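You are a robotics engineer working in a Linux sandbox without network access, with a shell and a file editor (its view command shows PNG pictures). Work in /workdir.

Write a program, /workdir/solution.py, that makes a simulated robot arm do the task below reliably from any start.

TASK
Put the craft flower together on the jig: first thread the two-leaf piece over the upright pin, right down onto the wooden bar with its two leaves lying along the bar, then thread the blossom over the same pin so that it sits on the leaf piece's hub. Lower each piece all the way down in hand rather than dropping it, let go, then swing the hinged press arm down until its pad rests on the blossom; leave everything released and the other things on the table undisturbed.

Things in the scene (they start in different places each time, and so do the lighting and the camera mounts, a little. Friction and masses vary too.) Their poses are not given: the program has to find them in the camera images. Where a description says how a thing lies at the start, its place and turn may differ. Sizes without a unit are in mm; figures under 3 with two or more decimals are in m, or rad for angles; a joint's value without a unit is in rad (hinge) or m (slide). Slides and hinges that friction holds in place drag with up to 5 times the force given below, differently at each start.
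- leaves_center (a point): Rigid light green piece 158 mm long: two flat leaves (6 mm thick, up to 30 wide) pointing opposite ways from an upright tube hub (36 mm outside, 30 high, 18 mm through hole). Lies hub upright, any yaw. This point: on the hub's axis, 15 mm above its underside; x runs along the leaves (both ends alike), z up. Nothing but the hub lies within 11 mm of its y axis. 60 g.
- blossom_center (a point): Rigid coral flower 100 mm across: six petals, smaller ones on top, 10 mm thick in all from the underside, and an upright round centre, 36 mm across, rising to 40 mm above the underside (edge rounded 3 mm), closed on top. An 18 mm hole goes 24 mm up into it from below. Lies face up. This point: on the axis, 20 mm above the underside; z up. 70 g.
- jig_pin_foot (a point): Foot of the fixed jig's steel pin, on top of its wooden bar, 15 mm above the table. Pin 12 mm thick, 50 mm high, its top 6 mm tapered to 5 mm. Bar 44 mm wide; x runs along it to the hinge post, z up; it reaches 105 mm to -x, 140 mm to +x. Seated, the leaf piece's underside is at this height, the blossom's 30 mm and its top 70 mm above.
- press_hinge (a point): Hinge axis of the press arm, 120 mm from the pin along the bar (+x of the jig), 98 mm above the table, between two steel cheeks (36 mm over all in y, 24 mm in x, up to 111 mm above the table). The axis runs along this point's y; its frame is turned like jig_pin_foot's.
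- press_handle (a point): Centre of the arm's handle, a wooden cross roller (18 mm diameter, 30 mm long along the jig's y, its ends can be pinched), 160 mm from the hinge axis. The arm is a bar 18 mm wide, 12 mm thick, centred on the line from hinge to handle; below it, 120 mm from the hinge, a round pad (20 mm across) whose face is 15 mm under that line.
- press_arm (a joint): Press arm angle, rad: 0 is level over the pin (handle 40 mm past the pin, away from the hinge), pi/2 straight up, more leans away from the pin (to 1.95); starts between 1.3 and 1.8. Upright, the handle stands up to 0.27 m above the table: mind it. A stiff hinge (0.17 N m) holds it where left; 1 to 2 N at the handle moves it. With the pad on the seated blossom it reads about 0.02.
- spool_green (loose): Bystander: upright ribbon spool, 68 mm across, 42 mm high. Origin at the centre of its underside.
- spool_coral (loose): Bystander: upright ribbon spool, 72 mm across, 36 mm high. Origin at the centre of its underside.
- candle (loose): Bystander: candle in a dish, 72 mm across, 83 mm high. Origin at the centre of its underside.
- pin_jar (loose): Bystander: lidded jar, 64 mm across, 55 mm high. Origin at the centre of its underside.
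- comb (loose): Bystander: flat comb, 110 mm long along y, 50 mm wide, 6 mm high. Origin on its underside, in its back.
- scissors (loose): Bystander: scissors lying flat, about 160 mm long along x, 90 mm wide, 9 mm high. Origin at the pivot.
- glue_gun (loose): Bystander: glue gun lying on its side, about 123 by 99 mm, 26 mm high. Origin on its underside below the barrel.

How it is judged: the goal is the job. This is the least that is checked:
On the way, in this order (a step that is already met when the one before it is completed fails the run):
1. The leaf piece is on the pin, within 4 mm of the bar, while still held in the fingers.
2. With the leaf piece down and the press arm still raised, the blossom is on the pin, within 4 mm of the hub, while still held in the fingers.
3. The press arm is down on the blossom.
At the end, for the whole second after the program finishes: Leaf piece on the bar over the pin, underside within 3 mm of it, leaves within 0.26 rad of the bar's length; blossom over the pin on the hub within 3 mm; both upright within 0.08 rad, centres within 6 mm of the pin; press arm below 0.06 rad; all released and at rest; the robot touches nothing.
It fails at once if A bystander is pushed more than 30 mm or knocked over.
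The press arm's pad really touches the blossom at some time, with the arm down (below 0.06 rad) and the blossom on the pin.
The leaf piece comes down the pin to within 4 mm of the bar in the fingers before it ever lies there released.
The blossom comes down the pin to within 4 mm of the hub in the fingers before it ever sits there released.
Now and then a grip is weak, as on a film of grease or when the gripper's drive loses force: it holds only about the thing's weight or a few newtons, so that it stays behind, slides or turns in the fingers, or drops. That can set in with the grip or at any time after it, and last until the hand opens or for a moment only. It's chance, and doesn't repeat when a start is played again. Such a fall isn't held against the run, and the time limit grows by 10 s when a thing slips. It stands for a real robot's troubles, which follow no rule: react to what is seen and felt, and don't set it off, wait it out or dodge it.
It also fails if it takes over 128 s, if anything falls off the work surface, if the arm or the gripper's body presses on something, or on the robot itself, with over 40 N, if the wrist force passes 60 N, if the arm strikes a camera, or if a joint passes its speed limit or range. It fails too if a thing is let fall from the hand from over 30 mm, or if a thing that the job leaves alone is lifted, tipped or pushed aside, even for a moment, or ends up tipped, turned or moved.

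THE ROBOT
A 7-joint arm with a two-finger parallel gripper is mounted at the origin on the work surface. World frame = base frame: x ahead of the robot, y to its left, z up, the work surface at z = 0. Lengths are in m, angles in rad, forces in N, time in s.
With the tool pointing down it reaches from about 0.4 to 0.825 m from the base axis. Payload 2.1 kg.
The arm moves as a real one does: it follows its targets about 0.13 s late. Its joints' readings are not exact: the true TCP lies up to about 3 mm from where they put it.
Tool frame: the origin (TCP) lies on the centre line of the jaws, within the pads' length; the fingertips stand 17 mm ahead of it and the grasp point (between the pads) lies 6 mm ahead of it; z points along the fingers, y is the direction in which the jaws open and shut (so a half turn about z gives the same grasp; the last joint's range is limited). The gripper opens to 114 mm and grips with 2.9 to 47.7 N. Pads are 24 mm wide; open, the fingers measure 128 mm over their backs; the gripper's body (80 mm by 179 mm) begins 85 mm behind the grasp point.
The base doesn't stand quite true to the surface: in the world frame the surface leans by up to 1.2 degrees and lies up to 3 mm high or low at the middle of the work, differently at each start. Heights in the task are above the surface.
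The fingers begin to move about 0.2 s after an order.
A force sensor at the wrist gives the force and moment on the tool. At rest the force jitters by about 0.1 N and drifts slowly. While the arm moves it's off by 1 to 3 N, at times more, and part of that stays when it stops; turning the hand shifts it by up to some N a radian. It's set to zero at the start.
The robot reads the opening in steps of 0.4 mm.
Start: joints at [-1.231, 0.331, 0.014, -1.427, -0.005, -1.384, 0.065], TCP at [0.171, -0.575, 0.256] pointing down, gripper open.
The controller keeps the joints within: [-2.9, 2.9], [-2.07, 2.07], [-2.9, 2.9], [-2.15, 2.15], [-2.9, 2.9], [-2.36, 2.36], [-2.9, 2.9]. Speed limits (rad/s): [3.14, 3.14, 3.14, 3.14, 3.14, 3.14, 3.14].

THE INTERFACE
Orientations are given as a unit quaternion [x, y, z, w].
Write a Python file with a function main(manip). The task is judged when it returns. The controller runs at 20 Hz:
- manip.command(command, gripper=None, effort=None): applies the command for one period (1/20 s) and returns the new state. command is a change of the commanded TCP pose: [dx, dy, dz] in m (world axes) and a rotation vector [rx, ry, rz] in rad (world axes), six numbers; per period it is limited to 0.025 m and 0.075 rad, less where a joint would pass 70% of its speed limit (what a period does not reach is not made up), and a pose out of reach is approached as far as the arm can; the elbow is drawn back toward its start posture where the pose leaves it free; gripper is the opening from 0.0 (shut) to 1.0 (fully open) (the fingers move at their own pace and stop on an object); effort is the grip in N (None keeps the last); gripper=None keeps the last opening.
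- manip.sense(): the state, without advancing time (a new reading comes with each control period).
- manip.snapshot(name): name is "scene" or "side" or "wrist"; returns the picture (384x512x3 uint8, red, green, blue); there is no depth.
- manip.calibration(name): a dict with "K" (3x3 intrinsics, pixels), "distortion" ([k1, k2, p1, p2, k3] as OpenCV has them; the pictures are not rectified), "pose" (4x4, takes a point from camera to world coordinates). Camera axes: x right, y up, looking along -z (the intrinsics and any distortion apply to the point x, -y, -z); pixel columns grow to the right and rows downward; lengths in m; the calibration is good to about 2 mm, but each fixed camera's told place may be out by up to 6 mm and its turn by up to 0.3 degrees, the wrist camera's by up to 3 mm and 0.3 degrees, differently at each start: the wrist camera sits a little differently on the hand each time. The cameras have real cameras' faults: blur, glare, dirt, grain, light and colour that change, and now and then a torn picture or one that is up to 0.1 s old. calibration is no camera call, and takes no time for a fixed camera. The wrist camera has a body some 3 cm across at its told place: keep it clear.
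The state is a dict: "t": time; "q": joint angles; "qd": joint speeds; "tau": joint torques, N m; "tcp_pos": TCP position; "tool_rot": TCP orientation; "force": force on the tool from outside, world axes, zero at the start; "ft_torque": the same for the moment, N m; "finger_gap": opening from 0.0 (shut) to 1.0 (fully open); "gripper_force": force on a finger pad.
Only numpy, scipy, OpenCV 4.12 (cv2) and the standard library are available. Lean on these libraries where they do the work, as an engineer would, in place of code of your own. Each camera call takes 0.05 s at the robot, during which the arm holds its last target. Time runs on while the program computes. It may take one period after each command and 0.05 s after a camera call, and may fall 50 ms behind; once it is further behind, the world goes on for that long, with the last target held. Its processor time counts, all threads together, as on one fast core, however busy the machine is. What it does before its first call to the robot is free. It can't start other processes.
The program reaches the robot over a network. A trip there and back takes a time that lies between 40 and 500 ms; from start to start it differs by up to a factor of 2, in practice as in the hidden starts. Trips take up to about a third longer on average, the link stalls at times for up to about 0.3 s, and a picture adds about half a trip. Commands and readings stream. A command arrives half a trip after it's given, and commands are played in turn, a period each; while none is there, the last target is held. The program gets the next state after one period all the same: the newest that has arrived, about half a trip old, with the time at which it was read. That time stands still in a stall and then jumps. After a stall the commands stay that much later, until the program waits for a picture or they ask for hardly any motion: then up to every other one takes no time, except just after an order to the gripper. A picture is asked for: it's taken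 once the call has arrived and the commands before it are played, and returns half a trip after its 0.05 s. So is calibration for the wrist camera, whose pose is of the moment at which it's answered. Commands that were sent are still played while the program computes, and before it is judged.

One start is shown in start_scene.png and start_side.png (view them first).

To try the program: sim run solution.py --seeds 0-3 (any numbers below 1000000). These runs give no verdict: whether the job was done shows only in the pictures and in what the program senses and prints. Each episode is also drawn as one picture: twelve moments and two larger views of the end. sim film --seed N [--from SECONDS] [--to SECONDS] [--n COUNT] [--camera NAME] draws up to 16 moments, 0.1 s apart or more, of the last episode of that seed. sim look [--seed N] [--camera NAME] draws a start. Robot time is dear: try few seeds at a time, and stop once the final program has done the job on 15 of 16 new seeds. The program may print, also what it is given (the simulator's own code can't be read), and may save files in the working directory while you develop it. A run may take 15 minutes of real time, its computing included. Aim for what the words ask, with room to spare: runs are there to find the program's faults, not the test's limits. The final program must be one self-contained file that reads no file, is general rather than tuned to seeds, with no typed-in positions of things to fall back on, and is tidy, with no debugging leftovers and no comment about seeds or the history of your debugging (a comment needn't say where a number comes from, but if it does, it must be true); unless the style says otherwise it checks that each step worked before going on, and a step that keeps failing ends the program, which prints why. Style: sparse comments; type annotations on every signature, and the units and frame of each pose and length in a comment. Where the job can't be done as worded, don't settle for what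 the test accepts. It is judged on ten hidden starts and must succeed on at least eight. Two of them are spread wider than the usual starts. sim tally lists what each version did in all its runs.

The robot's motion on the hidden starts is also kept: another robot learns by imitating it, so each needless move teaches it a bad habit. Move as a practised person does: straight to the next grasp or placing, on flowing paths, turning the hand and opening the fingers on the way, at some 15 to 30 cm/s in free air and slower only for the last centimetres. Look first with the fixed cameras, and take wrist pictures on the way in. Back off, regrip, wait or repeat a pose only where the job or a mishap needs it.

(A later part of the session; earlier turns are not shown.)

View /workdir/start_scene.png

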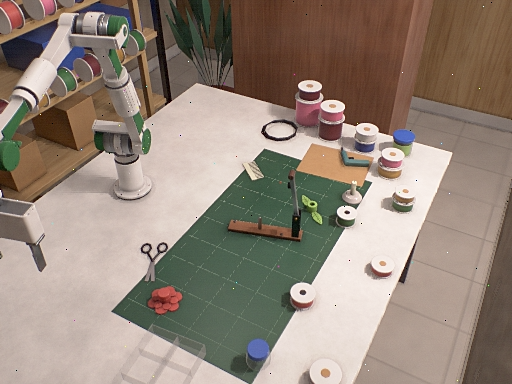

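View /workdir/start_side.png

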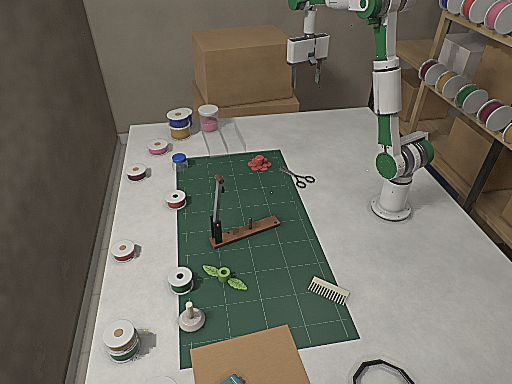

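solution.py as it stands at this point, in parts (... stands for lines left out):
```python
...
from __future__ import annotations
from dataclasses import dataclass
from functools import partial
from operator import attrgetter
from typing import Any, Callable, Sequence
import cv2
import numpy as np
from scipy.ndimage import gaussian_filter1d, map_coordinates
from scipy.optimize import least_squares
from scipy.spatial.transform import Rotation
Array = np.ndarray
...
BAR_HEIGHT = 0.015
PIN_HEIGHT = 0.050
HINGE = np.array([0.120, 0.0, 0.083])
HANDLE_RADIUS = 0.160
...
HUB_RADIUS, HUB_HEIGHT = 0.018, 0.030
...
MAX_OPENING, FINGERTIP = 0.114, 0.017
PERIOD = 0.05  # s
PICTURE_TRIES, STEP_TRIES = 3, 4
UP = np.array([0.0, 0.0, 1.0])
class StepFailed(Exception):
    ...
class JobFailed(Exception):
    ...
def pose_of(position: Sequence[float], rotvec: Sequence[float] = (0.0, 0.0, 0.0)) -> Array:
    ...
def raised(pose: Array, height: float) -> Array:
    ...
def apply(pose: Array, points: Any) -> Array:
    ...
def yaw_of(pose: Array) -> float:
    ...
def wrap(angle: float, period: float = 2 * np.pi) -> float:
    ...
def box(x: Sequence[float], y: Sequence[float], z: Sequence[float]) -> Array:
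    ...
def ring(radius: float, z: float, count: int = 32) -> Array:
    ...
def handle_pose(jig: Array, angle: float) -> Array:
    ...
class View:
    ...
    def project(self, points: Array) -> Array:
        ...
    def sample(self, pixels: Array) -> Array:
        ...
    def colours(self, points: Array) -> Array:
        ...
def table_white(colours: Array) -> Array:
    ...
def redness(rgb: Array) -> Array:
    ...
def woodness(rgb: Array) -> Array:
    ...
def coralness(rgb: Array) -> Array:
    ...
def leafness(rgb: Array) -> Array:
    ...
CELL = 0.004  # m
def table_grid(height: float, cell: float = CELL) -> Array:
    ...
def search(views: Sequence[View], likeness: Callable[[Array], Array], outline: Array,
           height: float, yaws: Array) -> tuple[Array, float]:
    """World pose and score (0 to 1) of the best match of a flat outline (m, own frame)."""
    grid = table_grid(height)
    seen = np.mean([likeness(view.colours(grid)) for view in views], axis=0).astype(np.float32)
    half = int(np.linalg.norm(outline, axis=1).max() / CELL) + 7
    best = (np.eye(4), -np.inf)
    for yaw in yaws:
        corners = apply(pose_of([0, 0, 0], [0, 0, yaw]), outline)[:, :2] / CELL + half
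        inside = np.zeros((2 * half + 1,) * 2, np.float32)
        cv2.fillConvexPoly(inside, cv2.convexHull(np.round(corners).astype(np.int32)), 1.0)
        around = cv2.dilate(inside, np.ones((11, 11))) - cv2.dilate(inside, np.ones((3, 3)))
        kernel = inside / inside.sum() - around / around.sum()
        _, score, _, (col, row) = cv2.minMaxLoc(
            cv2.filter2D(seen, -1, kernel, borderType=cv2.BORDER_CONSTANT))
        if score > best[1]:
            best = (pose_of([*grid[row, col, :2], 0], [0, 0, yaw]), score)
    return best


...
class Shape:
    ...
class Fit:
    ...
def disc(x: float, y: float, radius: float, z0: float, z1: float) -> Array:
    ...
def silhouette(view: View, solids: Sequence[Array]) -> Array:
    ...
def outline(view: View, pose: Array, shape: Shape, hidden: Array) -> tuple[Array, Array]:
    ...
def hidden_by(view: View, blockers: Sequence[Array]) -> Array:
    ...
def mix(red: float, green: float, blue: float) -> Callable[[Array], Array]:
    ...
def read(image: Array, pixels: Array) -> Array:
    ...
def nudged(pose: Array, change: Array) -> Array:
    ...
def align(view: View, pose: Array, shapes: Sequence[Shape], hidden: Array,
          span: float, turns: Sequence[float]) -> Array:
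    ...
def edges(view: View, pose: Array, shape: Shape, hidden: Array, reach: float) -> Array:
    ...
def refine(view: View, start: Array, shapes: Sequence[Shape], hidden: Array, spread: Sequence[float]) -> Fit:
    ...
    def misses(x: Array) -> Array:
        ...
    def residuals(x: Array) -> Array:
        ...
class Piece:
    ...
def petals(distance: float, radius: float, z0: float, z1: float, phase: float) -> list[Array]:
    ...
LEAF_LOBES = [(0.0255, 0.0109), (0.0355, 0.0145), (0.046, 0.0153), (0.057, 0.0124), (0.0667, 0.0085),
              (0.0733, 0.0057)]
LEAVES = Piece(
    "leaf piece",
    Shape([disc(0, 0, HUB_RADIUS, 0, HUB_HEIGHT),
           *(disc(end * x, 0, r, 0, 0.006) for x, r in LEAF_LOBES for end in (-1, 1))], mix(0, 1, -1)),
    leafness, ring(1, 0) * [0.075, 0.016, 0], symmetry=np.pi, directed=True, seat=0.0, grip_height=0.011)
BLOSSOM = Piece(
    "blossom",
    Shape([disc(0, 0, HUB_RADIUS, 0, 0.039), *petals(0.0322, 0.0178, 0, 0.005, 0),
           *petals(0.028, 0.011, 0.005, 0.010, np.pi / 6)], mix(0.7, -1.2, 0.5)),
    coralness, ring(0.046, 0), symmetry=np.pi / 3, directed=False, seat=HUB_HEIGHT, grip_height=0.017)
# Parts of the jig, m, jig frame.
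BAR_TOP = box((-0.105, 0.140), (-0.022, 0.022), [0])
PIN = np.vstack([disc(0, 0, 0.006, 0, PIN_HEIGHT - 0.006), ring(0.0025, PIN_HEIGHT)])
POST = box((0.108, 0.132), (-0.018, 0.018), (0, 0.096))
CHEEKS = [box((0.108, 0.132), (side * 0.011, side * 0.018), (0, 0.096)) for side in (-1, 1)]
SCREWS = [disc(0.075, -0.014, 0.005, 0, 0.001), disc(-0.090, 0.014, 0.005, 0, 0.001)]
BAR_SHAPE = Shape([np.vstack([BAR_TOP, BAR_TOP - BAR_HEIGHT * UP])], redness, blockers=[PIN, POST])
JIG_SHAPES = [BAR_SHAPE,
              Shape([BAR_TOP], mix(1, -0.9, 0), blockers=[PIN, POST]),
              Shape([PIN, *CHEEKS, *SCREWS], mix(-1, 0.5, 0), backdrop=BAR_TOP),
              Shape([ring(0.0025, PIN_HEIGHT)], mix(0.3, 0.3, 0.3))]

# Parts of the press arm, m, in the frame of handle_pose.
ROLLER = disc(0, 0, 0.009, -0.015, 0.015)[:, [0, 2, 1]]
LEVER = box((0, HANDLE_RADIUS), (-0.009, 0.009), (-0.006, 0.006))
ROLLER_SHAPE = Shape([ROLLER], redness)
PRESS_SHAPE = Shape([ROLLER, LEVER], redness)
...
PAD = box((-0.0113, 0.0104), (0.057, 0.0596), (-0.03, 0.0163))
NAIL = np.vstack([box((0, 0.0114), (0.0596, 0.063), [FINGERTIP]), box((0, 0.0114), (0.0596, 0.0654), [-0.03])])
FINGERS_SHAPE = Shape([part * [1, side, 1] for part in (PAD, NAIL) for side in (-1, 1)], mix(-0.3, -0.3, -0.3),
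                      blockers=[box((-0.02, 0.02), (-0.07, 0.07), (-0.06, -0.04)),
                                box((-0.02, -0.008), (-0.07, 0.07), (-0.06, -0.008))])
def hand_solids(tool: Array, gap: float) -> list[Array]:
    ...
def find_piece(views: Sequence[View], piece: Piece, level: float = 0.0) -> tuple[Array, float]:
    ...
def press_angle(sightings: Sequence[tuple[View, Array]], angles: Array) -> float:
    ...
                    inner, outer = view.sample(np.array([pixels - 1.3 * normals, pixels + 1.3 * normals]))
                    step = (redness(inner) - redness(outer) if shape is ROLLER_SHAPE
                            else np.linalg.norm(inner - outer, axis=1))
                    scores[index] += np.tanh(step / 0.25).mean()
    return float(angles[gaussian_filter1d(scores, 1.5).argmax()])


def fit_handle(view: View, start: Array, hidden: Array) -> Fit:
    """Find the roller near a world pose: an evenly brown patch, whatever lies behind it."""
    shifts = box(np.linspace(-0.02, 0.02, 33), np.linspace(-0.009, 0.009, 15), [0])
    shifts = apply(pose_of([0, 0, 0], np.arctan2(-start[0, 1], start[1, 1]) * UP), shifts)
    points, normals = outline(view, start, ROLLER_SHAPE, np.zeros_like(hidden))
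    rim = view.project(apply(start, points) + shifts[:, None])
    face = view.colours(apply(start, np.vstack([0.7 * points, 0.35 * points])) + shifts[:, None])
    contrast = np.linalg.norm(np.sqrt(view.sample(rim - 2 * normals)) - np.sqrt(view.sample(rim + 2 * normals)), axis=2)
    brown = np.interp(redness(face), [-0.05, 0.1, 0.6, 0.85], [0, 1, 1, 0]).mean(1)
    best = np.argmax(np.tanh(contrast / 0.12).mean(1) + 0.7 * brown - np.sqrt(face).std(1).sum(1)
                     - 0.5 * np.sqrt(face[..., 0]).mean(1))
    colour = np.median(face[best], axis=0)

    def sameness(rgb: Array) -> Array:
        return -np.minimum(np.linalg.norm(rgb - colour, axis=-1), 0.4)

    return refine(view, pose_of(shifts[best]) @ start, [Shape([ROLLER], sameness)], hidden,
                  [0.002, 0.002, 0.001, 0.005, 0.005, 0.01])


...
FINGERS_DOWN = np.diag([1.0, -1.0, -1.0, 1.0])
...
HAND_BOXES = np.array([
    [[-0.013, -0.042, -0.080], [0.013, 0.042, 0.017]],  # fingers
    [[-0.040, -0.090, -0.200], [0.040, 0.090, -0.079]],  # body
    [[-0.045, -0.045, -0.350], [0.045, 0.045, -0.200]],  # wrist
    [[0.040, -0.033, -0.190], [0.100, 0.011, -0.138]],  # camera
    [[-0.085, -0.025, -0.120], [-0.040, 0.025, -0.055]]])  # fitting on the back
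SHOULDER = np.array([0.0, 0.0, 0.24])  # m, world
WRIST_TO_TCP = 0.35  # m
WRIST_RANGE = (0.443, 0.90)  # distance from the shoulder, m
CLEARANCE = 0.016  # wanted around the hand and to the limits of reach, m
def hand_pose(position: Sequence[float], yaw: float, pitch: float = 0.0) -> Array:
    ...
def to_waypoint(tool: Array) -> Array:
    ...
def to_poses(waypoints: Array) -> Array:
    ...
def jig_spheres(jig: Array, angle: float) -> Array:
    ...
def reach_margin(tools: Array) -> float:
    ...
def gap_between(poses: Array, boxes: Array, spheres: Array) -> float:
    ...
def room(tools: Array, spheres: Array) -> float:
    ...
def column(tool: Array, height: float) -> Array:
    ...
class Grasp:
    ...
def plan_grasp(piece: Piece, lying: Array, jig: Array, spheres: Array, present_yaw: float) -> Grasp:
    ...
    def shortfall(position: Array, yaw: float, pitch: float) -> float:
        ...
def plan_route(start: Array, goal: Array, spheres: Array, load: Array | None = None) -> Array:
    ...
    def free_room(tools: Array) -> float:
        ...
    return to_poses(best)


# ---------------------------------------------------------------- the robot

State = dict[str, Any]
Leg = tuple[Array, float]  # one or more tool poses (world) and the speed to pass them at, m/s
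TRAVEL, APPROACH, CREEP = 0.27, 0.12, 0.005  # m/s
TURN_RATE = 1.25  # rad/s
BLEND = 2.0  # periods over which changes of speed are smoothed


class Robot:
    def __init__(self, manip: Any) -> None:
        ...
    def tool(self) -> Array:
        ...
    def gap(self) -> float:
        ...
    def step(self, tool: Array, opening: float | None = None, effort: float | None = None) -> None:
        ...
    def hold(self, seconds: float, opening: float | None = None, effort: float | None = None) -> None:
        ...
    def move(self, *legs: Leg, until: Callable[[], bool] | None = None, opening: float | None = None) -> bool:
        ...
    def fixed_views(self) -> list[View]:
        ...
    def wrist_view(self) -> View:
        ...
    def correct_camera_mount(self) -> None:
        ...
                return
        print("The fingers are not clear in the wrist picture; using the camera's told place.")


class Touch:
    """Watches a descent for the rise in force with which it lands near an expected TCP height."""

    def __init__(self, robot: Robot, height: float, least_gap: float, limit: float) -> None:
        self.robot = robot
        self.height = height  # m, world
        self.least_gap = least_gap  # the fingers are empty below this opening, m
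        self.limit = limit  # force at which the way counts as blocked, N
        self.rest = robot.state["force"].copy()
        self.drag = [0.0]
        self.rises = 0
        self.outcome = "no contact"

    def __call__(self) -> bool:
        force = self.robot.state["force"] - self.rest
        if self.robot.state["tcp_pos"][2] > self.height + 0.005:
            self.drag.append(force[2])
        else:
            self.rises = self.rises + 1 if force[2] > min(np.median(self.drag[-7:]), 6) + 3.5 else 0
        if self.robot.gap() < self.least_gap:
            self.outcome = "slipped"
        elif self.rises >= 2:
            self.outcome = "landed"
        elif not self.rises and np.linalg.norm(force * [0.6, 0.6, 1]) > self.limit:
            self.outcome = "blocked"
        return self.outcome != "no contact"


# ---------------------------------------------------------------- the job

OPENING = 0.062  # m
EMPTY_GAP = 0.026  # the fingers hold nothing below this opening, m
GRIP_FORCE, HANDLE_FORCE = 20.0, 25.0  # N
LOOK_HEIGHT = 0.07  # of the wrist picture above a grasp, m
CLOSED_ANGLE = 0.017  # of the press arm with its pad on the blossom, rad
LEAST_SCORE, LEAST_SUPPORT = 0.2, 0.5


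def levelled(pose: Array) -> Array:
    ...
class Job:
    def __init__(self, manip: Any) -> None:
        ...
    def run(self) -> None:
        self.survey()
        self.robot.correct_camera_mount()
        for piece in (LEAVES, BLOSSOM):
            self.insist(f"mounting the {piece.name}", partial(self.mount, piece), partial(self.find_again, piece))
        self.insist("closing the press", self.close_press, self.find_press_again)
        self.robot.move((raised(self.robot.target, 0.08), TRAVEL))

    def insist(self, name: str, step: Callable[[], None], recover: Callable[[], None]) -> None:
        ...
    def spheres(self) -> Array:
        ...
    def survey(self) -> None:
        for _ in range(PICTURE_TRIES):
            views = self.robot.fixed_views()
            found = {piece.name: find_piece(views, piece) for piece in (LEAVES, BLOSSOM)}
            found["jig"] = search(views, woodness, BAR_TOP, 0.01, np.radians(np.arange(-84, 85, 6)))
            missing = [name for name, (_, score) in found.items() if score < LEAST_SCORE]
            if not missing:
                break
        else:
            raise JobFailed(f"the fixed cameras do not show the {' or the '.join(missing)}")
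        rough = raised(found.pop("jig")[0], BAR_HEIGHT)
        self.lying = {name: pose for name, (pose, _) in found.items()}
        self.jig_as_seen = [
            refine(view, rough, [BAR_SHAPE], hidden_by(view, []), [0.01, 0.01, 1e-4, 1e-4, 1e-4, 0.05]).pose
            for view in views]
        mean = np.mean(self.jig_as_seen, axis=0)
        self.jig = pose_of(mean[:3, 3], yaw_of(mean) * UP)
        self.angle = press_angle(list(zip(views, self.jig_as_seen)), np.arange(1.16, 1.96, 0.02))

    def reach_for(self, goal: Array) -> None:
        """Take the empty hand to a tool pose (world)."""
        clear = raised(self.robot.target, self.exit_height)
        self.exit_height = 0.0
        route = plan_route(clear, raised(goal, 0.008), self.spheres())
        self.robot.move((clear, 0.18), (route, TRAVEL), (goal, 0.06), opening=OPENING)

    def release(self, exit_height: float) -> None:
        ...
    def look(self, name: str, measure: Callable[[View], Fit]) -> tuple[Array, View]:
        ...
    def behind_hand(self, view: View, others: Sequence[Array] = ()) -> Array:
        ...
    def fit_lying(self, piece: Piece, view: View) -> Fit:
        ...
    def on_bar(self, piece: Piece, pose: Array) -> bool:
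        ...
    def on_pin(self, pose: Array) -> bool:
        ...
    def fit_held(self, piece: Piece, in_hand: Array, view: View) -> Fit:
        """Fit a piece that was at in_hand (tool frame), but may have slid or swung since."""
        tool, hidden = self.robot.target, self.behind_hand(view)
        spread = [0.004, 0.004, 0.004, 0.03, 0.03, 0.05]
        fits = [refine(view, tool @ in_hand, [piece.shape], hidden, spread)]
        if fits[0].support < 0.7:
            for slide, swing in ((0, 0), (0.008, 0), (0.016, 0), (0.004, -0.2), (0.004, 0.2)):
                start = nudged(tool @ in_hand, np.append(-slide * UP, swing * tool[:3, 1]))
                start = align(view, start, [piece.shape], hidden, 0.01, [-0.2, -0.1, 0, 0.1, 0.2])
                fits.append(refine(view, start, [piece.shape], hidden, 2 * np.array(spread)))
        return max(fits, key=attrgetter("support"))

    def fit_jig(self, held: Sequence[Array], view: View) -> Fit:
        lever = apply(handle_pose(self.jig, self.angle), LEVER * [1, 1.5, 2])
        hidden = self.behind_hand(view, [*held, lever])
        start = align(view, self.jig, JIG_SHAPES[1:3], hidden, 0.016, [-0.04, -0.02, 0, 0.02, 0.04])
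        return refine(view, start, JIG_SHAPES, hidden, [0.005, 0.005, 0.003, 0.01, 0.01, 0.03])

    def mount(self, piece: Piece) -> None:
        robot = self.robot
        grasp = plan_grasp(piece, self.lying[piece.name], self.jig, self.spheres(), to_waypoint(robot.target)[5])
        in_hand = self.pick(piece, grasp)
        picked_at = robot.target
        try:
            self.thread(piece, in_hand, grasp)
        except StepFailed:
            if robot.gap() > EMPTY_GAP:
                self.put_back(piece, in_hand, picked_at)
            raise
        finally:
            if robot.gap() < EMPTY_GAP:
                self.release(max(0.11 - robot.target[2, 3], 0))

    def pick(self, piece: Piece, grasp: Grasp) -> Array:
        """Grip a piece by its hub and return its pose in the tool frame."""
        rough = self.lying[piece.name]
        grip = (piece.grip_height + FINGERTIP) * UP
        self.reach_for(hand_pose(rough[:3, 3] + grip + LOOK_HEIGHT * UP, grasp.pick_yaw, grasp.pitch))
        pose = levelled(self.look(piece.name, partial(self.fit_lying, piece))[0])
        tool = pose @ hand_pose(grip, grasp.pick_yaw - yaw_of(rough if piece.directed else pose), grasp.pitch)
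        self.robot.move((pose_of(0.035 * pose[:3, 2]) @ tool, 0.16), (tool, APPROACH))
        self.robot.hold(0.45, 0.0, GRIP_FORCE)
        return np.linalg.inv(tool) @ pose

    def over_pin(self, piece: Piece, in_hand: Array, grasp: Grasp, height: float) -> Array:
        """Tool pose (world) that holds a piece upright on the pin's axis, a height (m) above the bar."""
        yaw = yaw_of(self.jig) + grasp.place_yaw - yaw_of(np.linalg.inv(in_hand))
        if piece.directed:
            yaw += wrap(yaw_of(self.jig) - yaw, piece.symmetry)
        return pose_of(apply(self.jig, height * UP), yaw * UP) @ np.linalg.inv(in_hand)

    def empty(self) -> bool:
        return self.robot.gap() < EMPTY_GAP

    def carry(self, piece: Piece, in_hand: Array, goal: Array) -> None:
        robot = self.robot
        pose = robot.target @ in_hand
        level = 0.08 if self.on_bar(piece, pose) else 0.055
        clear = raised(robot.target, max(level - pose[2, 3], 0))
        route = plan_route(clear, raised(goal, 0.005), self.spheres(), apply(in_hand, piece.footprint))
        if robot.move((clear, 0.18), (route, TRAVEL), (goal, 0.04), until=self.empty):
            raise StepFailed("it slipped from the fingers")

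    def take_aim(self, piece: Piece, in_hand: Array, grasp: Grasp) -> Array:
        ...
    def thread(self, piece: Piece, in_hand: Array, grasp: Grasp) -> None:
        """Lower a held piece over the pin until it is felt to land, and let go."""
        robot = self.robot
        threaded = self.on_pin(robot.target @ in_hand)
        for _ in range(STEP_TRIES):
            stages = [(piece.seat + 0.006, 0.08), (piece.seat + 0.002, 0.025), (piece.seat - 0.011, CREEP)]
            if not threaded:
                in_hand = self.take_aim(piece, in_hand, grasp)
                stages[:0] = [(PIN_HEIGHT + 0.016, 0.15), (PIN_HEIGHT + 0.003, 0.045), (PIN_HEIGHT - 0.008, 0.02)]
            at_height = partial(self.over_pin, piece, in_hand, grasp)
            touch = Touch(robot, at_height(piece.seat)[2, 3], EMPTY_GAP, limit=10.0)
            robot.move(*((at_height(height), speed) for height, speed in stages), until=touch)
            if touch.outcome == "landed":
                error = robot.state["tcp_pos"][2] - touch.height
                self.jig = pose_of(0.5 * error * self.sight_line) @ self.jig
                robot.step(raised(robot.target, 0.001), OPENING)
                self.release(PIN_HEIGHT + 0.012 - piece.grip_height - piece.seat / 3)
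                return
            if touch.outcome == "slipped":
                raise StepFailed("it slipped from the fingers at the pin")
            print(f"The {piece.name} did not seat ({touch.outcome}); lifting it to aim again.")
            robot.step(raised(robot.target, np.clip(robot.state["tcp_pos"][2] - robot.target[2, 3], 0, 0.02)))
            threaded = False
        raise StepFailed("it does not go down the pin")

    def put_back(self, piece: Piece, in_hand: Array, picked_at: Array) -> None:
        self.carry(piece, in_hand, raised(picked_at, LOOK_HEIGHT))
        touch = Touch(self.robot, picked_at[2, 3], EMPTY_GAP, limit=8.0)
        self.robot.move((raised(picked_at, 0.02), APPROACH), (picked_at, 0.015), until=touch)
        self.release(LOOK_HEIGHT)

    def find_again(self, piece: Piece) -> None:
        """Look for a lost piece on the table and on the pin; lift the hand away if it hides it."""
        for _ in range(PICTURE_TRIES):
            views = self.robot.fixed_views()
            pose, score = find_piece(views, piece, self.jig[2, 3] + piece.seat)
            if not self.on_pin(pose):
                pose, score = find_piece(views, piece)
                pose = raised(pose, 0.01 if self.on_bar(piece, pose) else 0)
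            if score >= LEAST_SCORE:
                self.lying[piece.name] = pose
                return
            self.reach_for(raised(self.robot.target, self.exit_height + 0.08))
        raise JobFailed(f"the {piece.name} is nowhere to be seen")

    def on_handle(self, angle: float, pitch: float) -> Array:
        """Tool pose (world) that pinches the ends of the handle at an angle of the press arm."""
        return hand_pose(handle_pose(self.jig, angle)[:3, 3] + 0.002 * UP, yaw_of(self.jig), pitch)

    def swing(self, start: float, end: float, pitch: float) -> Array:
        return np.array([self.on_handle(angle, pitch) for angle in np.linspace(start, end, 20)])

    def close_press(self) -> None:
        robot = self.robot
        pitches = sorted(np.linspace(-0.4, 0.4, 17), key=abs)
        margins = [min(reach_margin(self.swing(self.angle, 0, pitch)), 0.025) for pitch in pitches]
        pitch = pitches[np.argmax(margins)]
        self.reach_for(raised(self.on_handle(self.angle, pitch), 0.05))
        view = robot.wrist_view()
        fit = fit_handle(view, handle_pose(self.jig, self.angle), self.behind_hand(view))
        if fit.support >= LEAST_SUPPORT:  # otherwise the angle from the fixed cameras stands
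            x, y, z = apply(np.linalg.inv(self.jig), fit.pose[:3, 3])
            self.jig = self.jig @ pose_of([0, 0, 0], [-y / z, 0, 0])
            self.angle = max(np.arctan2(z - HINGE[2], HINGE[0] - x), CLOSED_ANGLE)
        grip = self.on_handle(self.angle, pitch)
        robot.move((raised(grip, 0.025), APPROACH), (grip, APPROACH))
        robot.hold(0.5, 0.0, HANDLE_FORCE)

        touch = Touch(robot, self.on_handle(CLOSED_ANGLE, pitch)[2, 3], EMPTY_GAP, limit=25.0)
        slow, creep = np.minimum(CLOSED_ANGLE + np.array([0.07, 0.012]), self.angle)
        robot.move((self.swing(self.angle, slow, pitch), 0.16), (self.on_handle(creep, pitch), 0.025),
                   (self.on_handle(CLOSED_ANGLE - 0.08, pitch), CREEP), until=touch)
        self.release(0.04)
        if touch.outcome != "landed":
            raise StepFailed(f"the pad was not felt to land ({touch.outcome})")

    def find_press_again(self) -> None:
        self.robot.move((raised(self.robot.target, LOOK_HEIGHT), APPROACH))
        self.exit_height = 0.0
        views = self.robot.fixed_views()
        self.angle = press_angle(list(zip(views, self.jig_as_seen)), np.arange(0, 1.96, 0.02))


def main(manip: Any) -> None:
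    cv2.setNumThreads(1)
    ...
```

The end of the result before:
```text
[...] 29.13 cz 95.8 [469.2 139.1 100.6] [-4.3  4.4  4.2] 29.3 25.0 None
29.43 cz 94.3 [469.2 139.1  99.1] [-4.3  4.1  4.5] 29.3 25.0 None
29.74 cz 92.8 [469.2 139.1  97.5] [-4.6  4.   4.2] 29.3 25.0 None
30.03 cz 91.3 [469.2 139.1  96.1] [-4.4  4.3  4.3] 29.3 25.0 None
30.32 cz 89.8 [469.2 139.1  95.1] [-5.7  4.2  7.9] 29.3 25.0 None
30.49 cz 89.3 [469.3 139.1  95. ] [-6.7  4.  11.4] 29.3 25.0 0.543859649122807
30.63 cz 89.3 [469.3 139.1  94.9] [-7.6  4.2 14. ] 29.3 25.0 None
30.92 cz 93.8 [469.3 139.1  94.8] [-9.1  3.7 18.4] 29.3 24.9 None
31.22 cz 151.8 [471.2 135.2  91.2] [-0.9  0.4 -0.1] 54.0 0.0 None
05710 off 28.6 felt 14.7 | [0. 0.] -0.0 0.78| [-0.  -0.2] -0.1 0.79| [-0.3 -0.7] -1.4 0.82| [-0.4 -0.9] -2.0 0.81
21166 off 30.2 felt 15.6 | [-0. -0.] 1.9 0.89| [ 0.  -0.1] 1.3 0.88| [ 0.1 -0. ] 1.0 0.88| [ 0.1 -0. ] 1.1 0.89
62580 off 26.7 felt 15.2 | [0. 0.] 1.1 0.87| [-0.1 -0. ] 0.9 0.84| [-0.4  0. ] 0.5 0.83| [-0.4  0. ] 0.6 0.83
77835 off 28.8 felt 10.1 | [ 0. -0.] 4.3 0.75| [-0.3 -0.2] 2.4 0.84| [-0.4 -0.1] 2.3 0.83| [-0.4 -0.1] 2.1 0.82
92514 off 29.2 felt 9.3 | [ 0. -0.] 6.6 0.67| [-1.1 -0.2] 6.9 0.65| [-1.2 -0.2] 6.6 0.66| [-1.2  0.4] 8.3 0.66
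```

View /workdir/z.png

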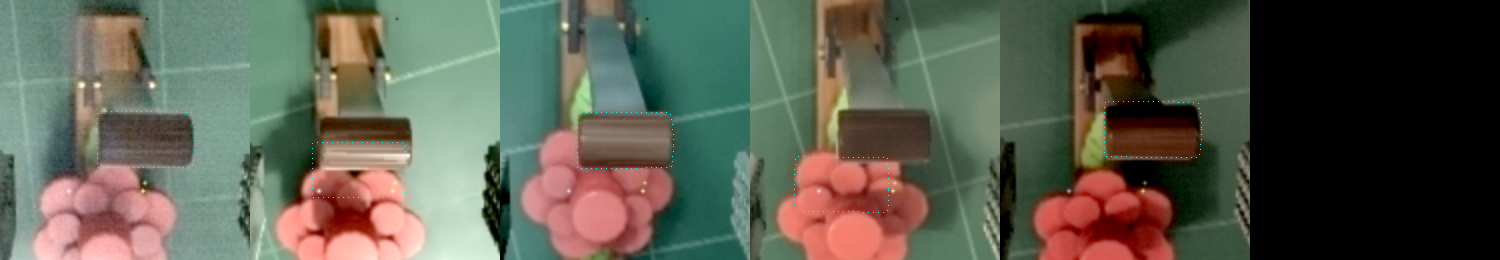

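```bash
cd /workdir; cat > t7.py <<'E'
from solution import *
import pickle
D=pickle.load(open('data/looks.pkl','rb'));cv2.setNumThreads(1)
def fixed(d,n):
    c=d[n+'_c'];v=View(d[n].astype(np.float32),c['K'],c['distortion'],c['pose']);v.rgb/=table_white(v.colours(table_grid(0,.02)));return v
T=[];o=[]
for s,d in D.items():
    V=[fixed(d,n) for n in('scene','side')]
    J=[refine(v,raised(search([v],woodness,BAR_TOP,.01,np.radians(np.arange(-30,31,6)))[0],.015),[BAR_SHAPE],hidden_by(v,[]),[.01,.01,1e-4,1e-4,1e-4,.05]).pose for v in V]
    S=list(zip(V,J));A=np.arange(1.16,1.96,.02);a=press_angle(S,A);o.append('%2d r%.2f %.2f (%.2f %.2f)'%(s,np.hypot(*J[0][:2,3]),a,press_angle(S[:1],A),press_angle(S[1:],A)));t=[]
    for (v,j),n in zip(S,('scene','side')):
        c=v.project(handle_pose(j,a)[:3,3]);im=cv2.resize(cv2.getRectSubPix(d[n][...,::-1].copy(),(27,45),tuple(c+[0,8])),None,fx=3,fy=3,interpolation=2);cv2.circle(im,(40,43),2,(255,255,0),-1);t.append(im)
    T.append(np.hstack(t))
for i in range(0,60,4):print(' | '.join(o[i:i+4]))
cv2.imwrite('z.png',np.vstack([np.hstack(T[i*10:i*10+10]) for i in range(6)]))
E
OPENBLAS_NUM_THREADS=1 python3 t7.py
```

View /workdir/z.png

```text
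 0 r0.45 1.38 (1.36 1.38) |  1 r0.58 1.66 (1.66 1.64) |  2 r0.55 1.62 (1.60 1.64) |  3 r0.47 1.58 (1.56 1.60)
 4 r0.45 1.66 (1.68 1.64) |  5 r0.46 1.74 (1.74 1.74) |  6 r0.44 1.76 (1.76 1.74) |  7 r0.53 1.52 (1.48 1.54)
 8 r0.50 1.40 (1.40 1.42) |  9 r0.43 1.70 (1.68 1.70) | 10 r0.55 1.66 (1.66 1.66) | 11 r0.47 1.50 (1.48 1.58)
12 r0.44 1.44 (1.52 1.44) | 13 r0.59 1.56 (1.56 1.56) | 14 r0.45 1.62 (1.60 1.64) | 15 r0.52 1.74 (1.74 1.74)
16 r0.53 1.64 (1.62 1.64) | 17 r0.54 1.76 (1.76 1.76) | 18 r0.54 1.74 (1.72 1.74) | 19 r0.49 1.62 (1.60 1.64)
20 r0.53 1.36 (1.38 1.36) | 21 r0.53 1.46 (1.50 1.44) | 22 r0.54 1.50 (1.50 1.50) | 23 r0.57 1.54 (1.54 1.54)
24 r0.49 1.36 (1.36 1.38) | 25 r0.43 1.66 (1.66 1.66) | 26 r0.55 1.56 (1.56 1.56) | 27 r0.44 1.70 (1.70 1.72)
28 r0.49 1.36 (1.36 1.20) | 29 r0.44 1.70 (1.70 1.70) | 30 r0.58 1.52 (1.52 1.52) | 31 r0.46 1.42 (1.42 1.44)
32 r0.53 1.72 (1.72 1.72) | 33 r0.44 1.52 (1.52 1.52) | 34 r0.40 1.44 (1.40 1.82) | 35 r0.45 1.48 (1.48 1.50)
36 r0.45 1.74 (1.76 1.74) | 37 r0.58 1.42 (1.42 1.40) | 38 r0.46 1.62 (1.62 1.60) | 39 r0.53 1.44 (1.44 1.44)
40 r0.47 1.38 (1.38 1.38) | 41 r0.58 1.52 (1.54 1.52) | 42 r0.47 1.70 (1.70 1.68) | 43 r0.54 1.44 (1.44 1.44)
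44 r0.48 1.72 (1.72 1.72) | 45 r0.44 1.56 (1.56 1.56) | 46 r0.44 1.36 (1.36 1.36) | 47 r0.52 1.70 (1.70 1.70)
48 r0.51 1.50 (1.50 1.52) | 49 r0.43 1.64 (1.64 1.66) | 50 r0.54 1.40 (1.38 1.40) | 51 r0.74 1.66 (1.16 1.66)
52 r0.50 1.44 (1.44 1.44) | 53 r0.46 1.60 (1.62 1.60) | 54 r0.51 1.40 (1.40 1.38) | 55 r0.56 1.48 (1.48 1.48)
56 r0.74 1.38 (1.32 1.38) | 57 r0.43 1.74 (1.72 1.74) | 58 r0.53 1.54 (1.54 1.54) | 59 r0.43 1.56 (1.56 1.56)
```

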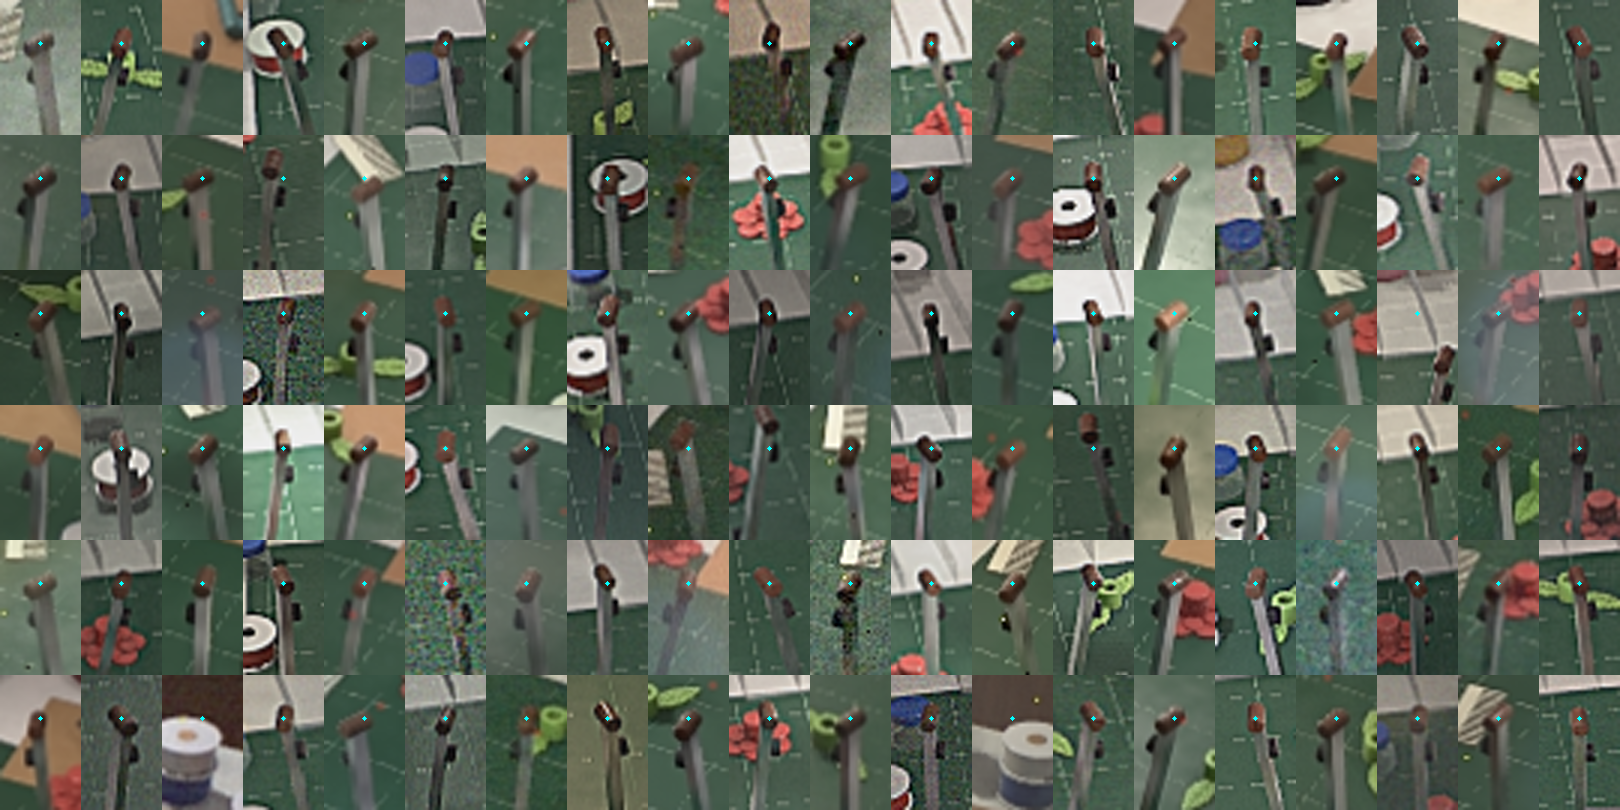

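```bash
cd /workdir; cat > ed.py <<'E'
def sub(p,*pairs):
    s=open(p).read()
    for a,b in pairs:
        assert s.count(a)==1,(a,s.count(a));s=s.replace(a,b)
    open(p,'w').write(s)
def cut(p,a,b,new=''):
    s=open(p).read();i=s.index(a);j=s.index(b,i) if b else len(s);open(p,'w').write(s[:i]+new+s[j:])
E
python3 - <<'E'
from ed import *
cut('src/d_models.py','def fit_handle',None)
sub('src/d_models.py',('''[BAR_SHAPE,
              Shape([BAR_TOP], mix(1, -0.9, 0)''','[Shape([BAR_TOP], mix(1, -0.7, 0)'))
sub('src/b_view.py',('- around / around.sum()','- 1.4 * around / around.sum()'))
sub('src/e_plan.py',('self.height + 0.005','self.height + 0.007'),('0.12, 0.005','0.12, 0.006'),('min(np.median(self.drag[-7:]), 6)','min(np.median(self.drag[-7:]), 8)'))
p='src/f_job.py'
cut(p,'    def on_handle','    def swing','''    def on_handle(self, angle: float, pitch: float) -> Array:
        """Tool pose (world) that pinches the ends of the handle at an angle of the press arm."""
        # The roller creeps back and up between the pads as it turns, so the hand sits a little that way.
        jig = levelled(self.jig) @ pose_of([0.002, 0, 0.003])
        return hand_pose(handle_pose(jig, angle)[:3, 3], yaw_of(jig), pitch)

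''')
cut(p,'        self.reach_for(raised(self.on_handle','def main','''        grip = self.on_handle(self.angle, pitch)
        self.reach_for(grip, descent=0.045, speed=APPROACH)
        robot.hold(0.1)
        robot.hold(0.5, 0.0, HANDLE_FORCE)

        closed = self.on_handle(CLOSED_ANGLE, pitch)
        touch = Touch(robot, closed[2, 3], limit=28.0)
        robot.move((self.swing(self.angle, min(0.07, self.angle), pitch), 0.16), (raised(closed, -0.001), 0.025),
                   (raised(closed, -0.022), 1.3 * CREEP), until=touch)
        robot.step(raised(robot.target, 0.002), OPENING)
        self.release(0.08)
        if touch.outcome != "landed":
            raise StepFailed(f"the pad was not felt to land ({touch.outcome})")

    def find_press_again(self) -> None:
        self.withdraw()
        views = self.robot.fixed_views()
        self.angle = press_angle(list(zip(views, self.jig_as_seen)), np.arange(CLOSED_ANGLE, 1.96, 0.02))


''')
cut(p,'    def reach_for','    def look','''    def reach_for(self, goal: Array, descent: float, speed: float) -> None:
        """Take the empty hand to a tool pose (world), ending in a straight descent (m) at a speed (m/s)."""
        clear = raised(self.robot.target, self.exit_height)
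        self.exit_height = 0.0
        route = plan_route(clear, raised(goal, descent), self.spheres())
        self.robot.move((clear, LIFT), (route, TRAVEL), (goal, speed), opening=OPENING)

    def release(self, exit_height: float) -> None:
        self.robot.hold(0.3, OPENING)
        self.exit_height = exit_height

    def withdraw(self) -> None:
        self.robot.move((raised(self.robot.target, self.exit_height), LIFT))
        self.exit_height = 0.0

''')
sub(p,('self.robot.move((raised(self.robot.target, 0.08), TRAVEL))','self.withdraw()'),
('JIG_SHAPES[1:3]','JIG_SHAPES[:2]'),('20.0, 25.0','20.0, 32.0'),
('self.reach_for(hand_pose(rough[:3, 3] + grip + LOOK_HEIGHT * UP, grasp.pick_yaw, grasp.pitch))','above = hand_pose(rough[:3, 3] + grip + LOOK_HEIGHT * UP, grasp.pick_yaw, grasp.pitch)\n        self.reach_for(above, descent=0.008, speed=0.06)'),
('robot.move((clear, 0.18)','robot.move((clear, LIFT)'),
('(piece.seat + 0.002, 0.025), (piece.seat - 0.011, CREEP)','(piece.seat + 0.001, 0.025), (piece.seat - 0.018, CREEP)'),
('[2, 3], EMPTY_GAP, limit=10.0','[2, 3], limit=10.0'),('[2, 3], EMPTY_GAP, limit=8.0','[2, 3], limit=8.0'),
('''                self.jig = pose_of(0.5 * error''','''                if piece is LEAVES and error > -0.008:  # any deeper, and the piece has slid in the fingers
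                    self.jig = pose_of(0.7 * error'''),
('''            views = self.robot.fixed_views()
            pose, score = find_piece(views, piece, self''','''            self.withdraw()
            views = self.robot.fixed_views()
            pose, score = find_piece(views, piece, self'''),
('self.reach_for(raised(self.robot.target, self.exit_height + 0.08))','self.exit_height = 0.08'),
('''        tool, hidden = self.robot.target''','''        if self.robot.empty():
            raise StepFailed("it slipped from the fingers")
        tool, hidden = self.robot.target'''),
('''    def empty(self) -> bool:
        return self.robot.gap() < EMPTY_GAP

''',''),('until=self.empty','until=robot.empty'),('if robot.gap() > EMPTY_GAP','if not robot.empty()'),('if robot.gap() < EMPTY_GAP','if robot.empty()'),
('EMPTY_GAP = 0.026  # the fingers hold nothing below this opening, m\n',''))
cut(p,'        self.jig_as_seen = [\n','        self.jig = pose_of(mean','''        fits = [refine(view, rough, [BAR_SHAPE], hidden_by(view, []), [0.01, 0.01, 1e-4, 1e-4, 1e-4, 0.05])
                for view in views]
        self.jig_as_seen = [fit.pose for fit in fits]
        mean = np.average(self.jig_as_seen, axis=0, weights=[fit.support + 0.01 for fit in fits])
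''')
sub('src/e_plan.py',('TRAVEL, APPROACH, CREEP = 0.27,','EMPTY_GAP = 0.026  # the fingers hold nothing below this opening, m\nTRAVEL, LIFT, APPROACH, CREEP = 0.27, 0.18,'),(' least_gap: float,',''),('        self.least_gap = least_gap  # the fingers are empty below this opening, m\n',''),('self.robot.gap() < self.least_gap','self.robot.empty()'),
('    def step(','''    def empty(self) -> bool:
        return self.gap() < EMPTY_GAP

    def step('''))
E
cat src/*.py > solution.py; cat solution.py harness.py > dev.py
cat > t8.py <<'E'
import solution as S,time
from solution import *
rg=np.random.default_rng(0);rows=[]
for i in range(400):
    jig=pose_of([rg.uniform(.40,.62),rg.uniform(-.16,.16),.015],[0,0,rg.uniform(-.5,.5)]);a=rg.uniform(1.3,1.8);sp=jig_spheres(jig,a);sd=rg.choice([-1,1])
    j=Job.__new__(Job);j.jig=jig;cur=hand_pose([.171,-.575,.256],-1.28);path=[];tm=0;ex=0;G=[]
    def route(a,b,l=None):
        global tm,ex
        t=time.process_time();r=plan_route(a,b,sp,l);tm=max(tm,time.process_time()-t);path.append(r);ex=max(ex,np.linalg.norm(np.diff(r[:,:3,3],axis=0),axis=1).sum()-np.linalg.norm((a-b)[:3,3]))
    try:
      for pc in(LEAVES,BLOSSOM):
        while 1:
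            l=pose_of([rg.uniform(.34,.68),sd*rg.uniform(.15,.42),0],[0,0,rg.uniform(-1.57,1.57)*pc.directed])
            if abs(apply(np.linalg.inv(jig),l[:3,3])[1])>.11 and .44<np.hypot(*l[:2,3])<.76:break
        sd=-sd;t=time.process_time();g=plan_grasp(pc,l,jig,sp,to_waypoint(cur)[5]);tg=time.process_time()-t;G+=[g.place_yaw,g.pitch]
        T=hand_pose(l[:3,3]+(pc.grip_height+.017)*UP,g.pick_yaw,g.pitch);ih=np.linalg.inv(T)@l;route(cur,raised(T,.078));path.append(column(T,.07))
        h=j.over_pin(pc,ih,g,.072);k=h
        if pc.directed:k=pose_of(jig[:3,:3]@[-.012,np.copysign(.055,g.place_yaw if abs(g.place_yaw)>.15 else -sd),0])@h;path.append(np.linspace(k,h,8))
        route(raised(T,.055),raised(k,.005),apply(ih,pc.footprint));s=j.over_pin(pc,ih,g,pc.seat);path.append(np.linspace(h,s,8));cur=raised(s,.062-pc.grip_height-pc.seat/3)
      route(cur,raised(j.on_handle(a,0),.045))
    except JobFailed as e: print(i,e,len(path),a,jig[:2,3],G);continue
    P=np.vstack(path);rows.append([i,a,np.hypot(*jig[:2,3]),gap_between(P,HAND_BOXES,sp)*1e3,gap_between(P,HAND_BOXES[3:4],sp)*1e3,reach_margin(P)*1e3,tm,tg,ex,*G])
R=np.array(rows);np.set_printoptions(precision=2,suppress=True,linewidth=170);print('i ang r gap cam reach t tg extra G');print(np.percentile(R,[0,5,25,50,75,95,100],axis=0))
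for c,sg in((3,1),(4,1),(5,1),(8,-1)):print(R[np.argsort(sg*R[:,c])[:5]])
E
OPENBLAS_NUM_THREADS=1 python3 t8.py
```

```text
340 there is no clear path past the press arm 7 1.3112880273489296 [0.44883098 0.07103937] [np.float64(0.19999999999999996), 0, np.float64(-0.7000000000000001), 0]
i ang r gap cam reach t tg extra G
[[  0.     1.3    0.4  -20.92 -20.92 -21.06   0.     0.02   0.    -0.5    0.    -0.7    0.  ]
 [ 19.9    1.32   0.42 -20.   -19.39   2.78   0.     0.02   0.    -0.4    0.    -0.6    0.  ]
 [ 99.5    1.42   0.46 -20.   -14.63  22.23   0.01   0.02   0.01   0.     0.     0.     0.  ]
 [199.     1.53   0.52 -20.    -4.33  44.5    0.01   0.02   0.02   0.     0.     0.     0.  ]
 [298.5    1.68   0.57 -20.    12.1   71.24   0.01   0.02   0.04   0.     0.     0.2    0.  ]
 [379.1    1.78   0.61 -20.    23.56 102.8    0.02   0.03   0.06   0.2    0.     0.4    0.05]
 [399.     1.8    0.63 -19.6   27.41 131.73   0.08   0.03   0.38   0.5    0.1    0.5    0.05]]
[[  4.     1.34   0.6  -20.92 -20.92 100.53   0.01   0.02   0.02  -0.4    0.     0.4    0.  ]
 [372.     1.39   0.46 -20.85 -20.85  22.21   0.     0.02   0.02   0.1    0.     0.3    0.  ]
 [294.     1.35   0.53 -20.8  -20.8   47.2    0.01   0.02   0.02  -0.4    0.     0.4    0.  ]
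 [181.     1.34   0.55 -20.65 -20.65 115.89   0.01   0.02   0.02  -0.4    0.     0.4    0.  ]
 [ 90.     1.35   0.44 -20.51 -20.51  10.25   0.02   0.02   0.03  -0.4    0.     0.4    0.  ]]
[[  4.     1.34   0.6  -20.92 -20.92 100.53   0.01   0.02   0.02  -0.4    0.     0.4    0.  ]
 [372.     1.39   0.46 -20.85 -20.85  22.21   0.     0.02   0.02   0.1    0.     0.3    0.  ]
 [294.     1.35   0.53 -20.8  -20.8   47.2    0.01   0.02   0.02  -0.4    0.     0.4    0.  ]
 [181.     1.34   0.55 -20.65 -20.65 115.89   0.01   0.02   0.02  -0.4    0.     0.4    0.  ]
 [ 90.     1.35   0.44 -20.51 -20.51  10.25   0.02   0.02   0.03  -0.4    0.     0.4    0.  ]]
[[293.     1.36   0.41 -20.   -14.57 -21.06   0.01   0.02   0.03   0.2    0.    -0.6    0.  ]
 [ 82.     1.35   0.4  -20.   -14.05 -14.66   0.03   0.02   0.06   0.2    0.    -0.6    0.  ]
 [264.     1.39   0.4  -20.   -19.22 -12.98   0.02   0.02   0.07   0.1    0.     0.3    0.  ]
 [311.     1.71   0.4  -20.    14.5  -10.62   0.01   0.02   0.02   0.     0.     0.     0.  ]
 [229.     1.5    0.4  -20.    -8.7  -10.6    0.01   0.02   0.04   0.     0.     0.2    0.  ]]
[[137.     1.34   0.51 -20.   -14.35  87.15   0.08   0.02   0.38   0.2    0.    -0.7    0.  ]
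 [358.     1.33   0.43 -20.   -16.43  13.79   0.08   0.02   0.37   0.2    0.    -0.7    0.  ]
 [ 55.     1.63   0.46 -20.     7.64  42.62   0.07   0.02   0.31   0.5    0.     0.     0.  ]
 [ 88.     1.34   0.47 -20.   -20.    47.97   0.06   0.03   0.18  -0.4    0.     0.5    0.  ]
 [325.     1.7    0.44 -20.    14.47  18.62   0.05   0.02   0.18   0.     0.     0.     0.  ]]
```

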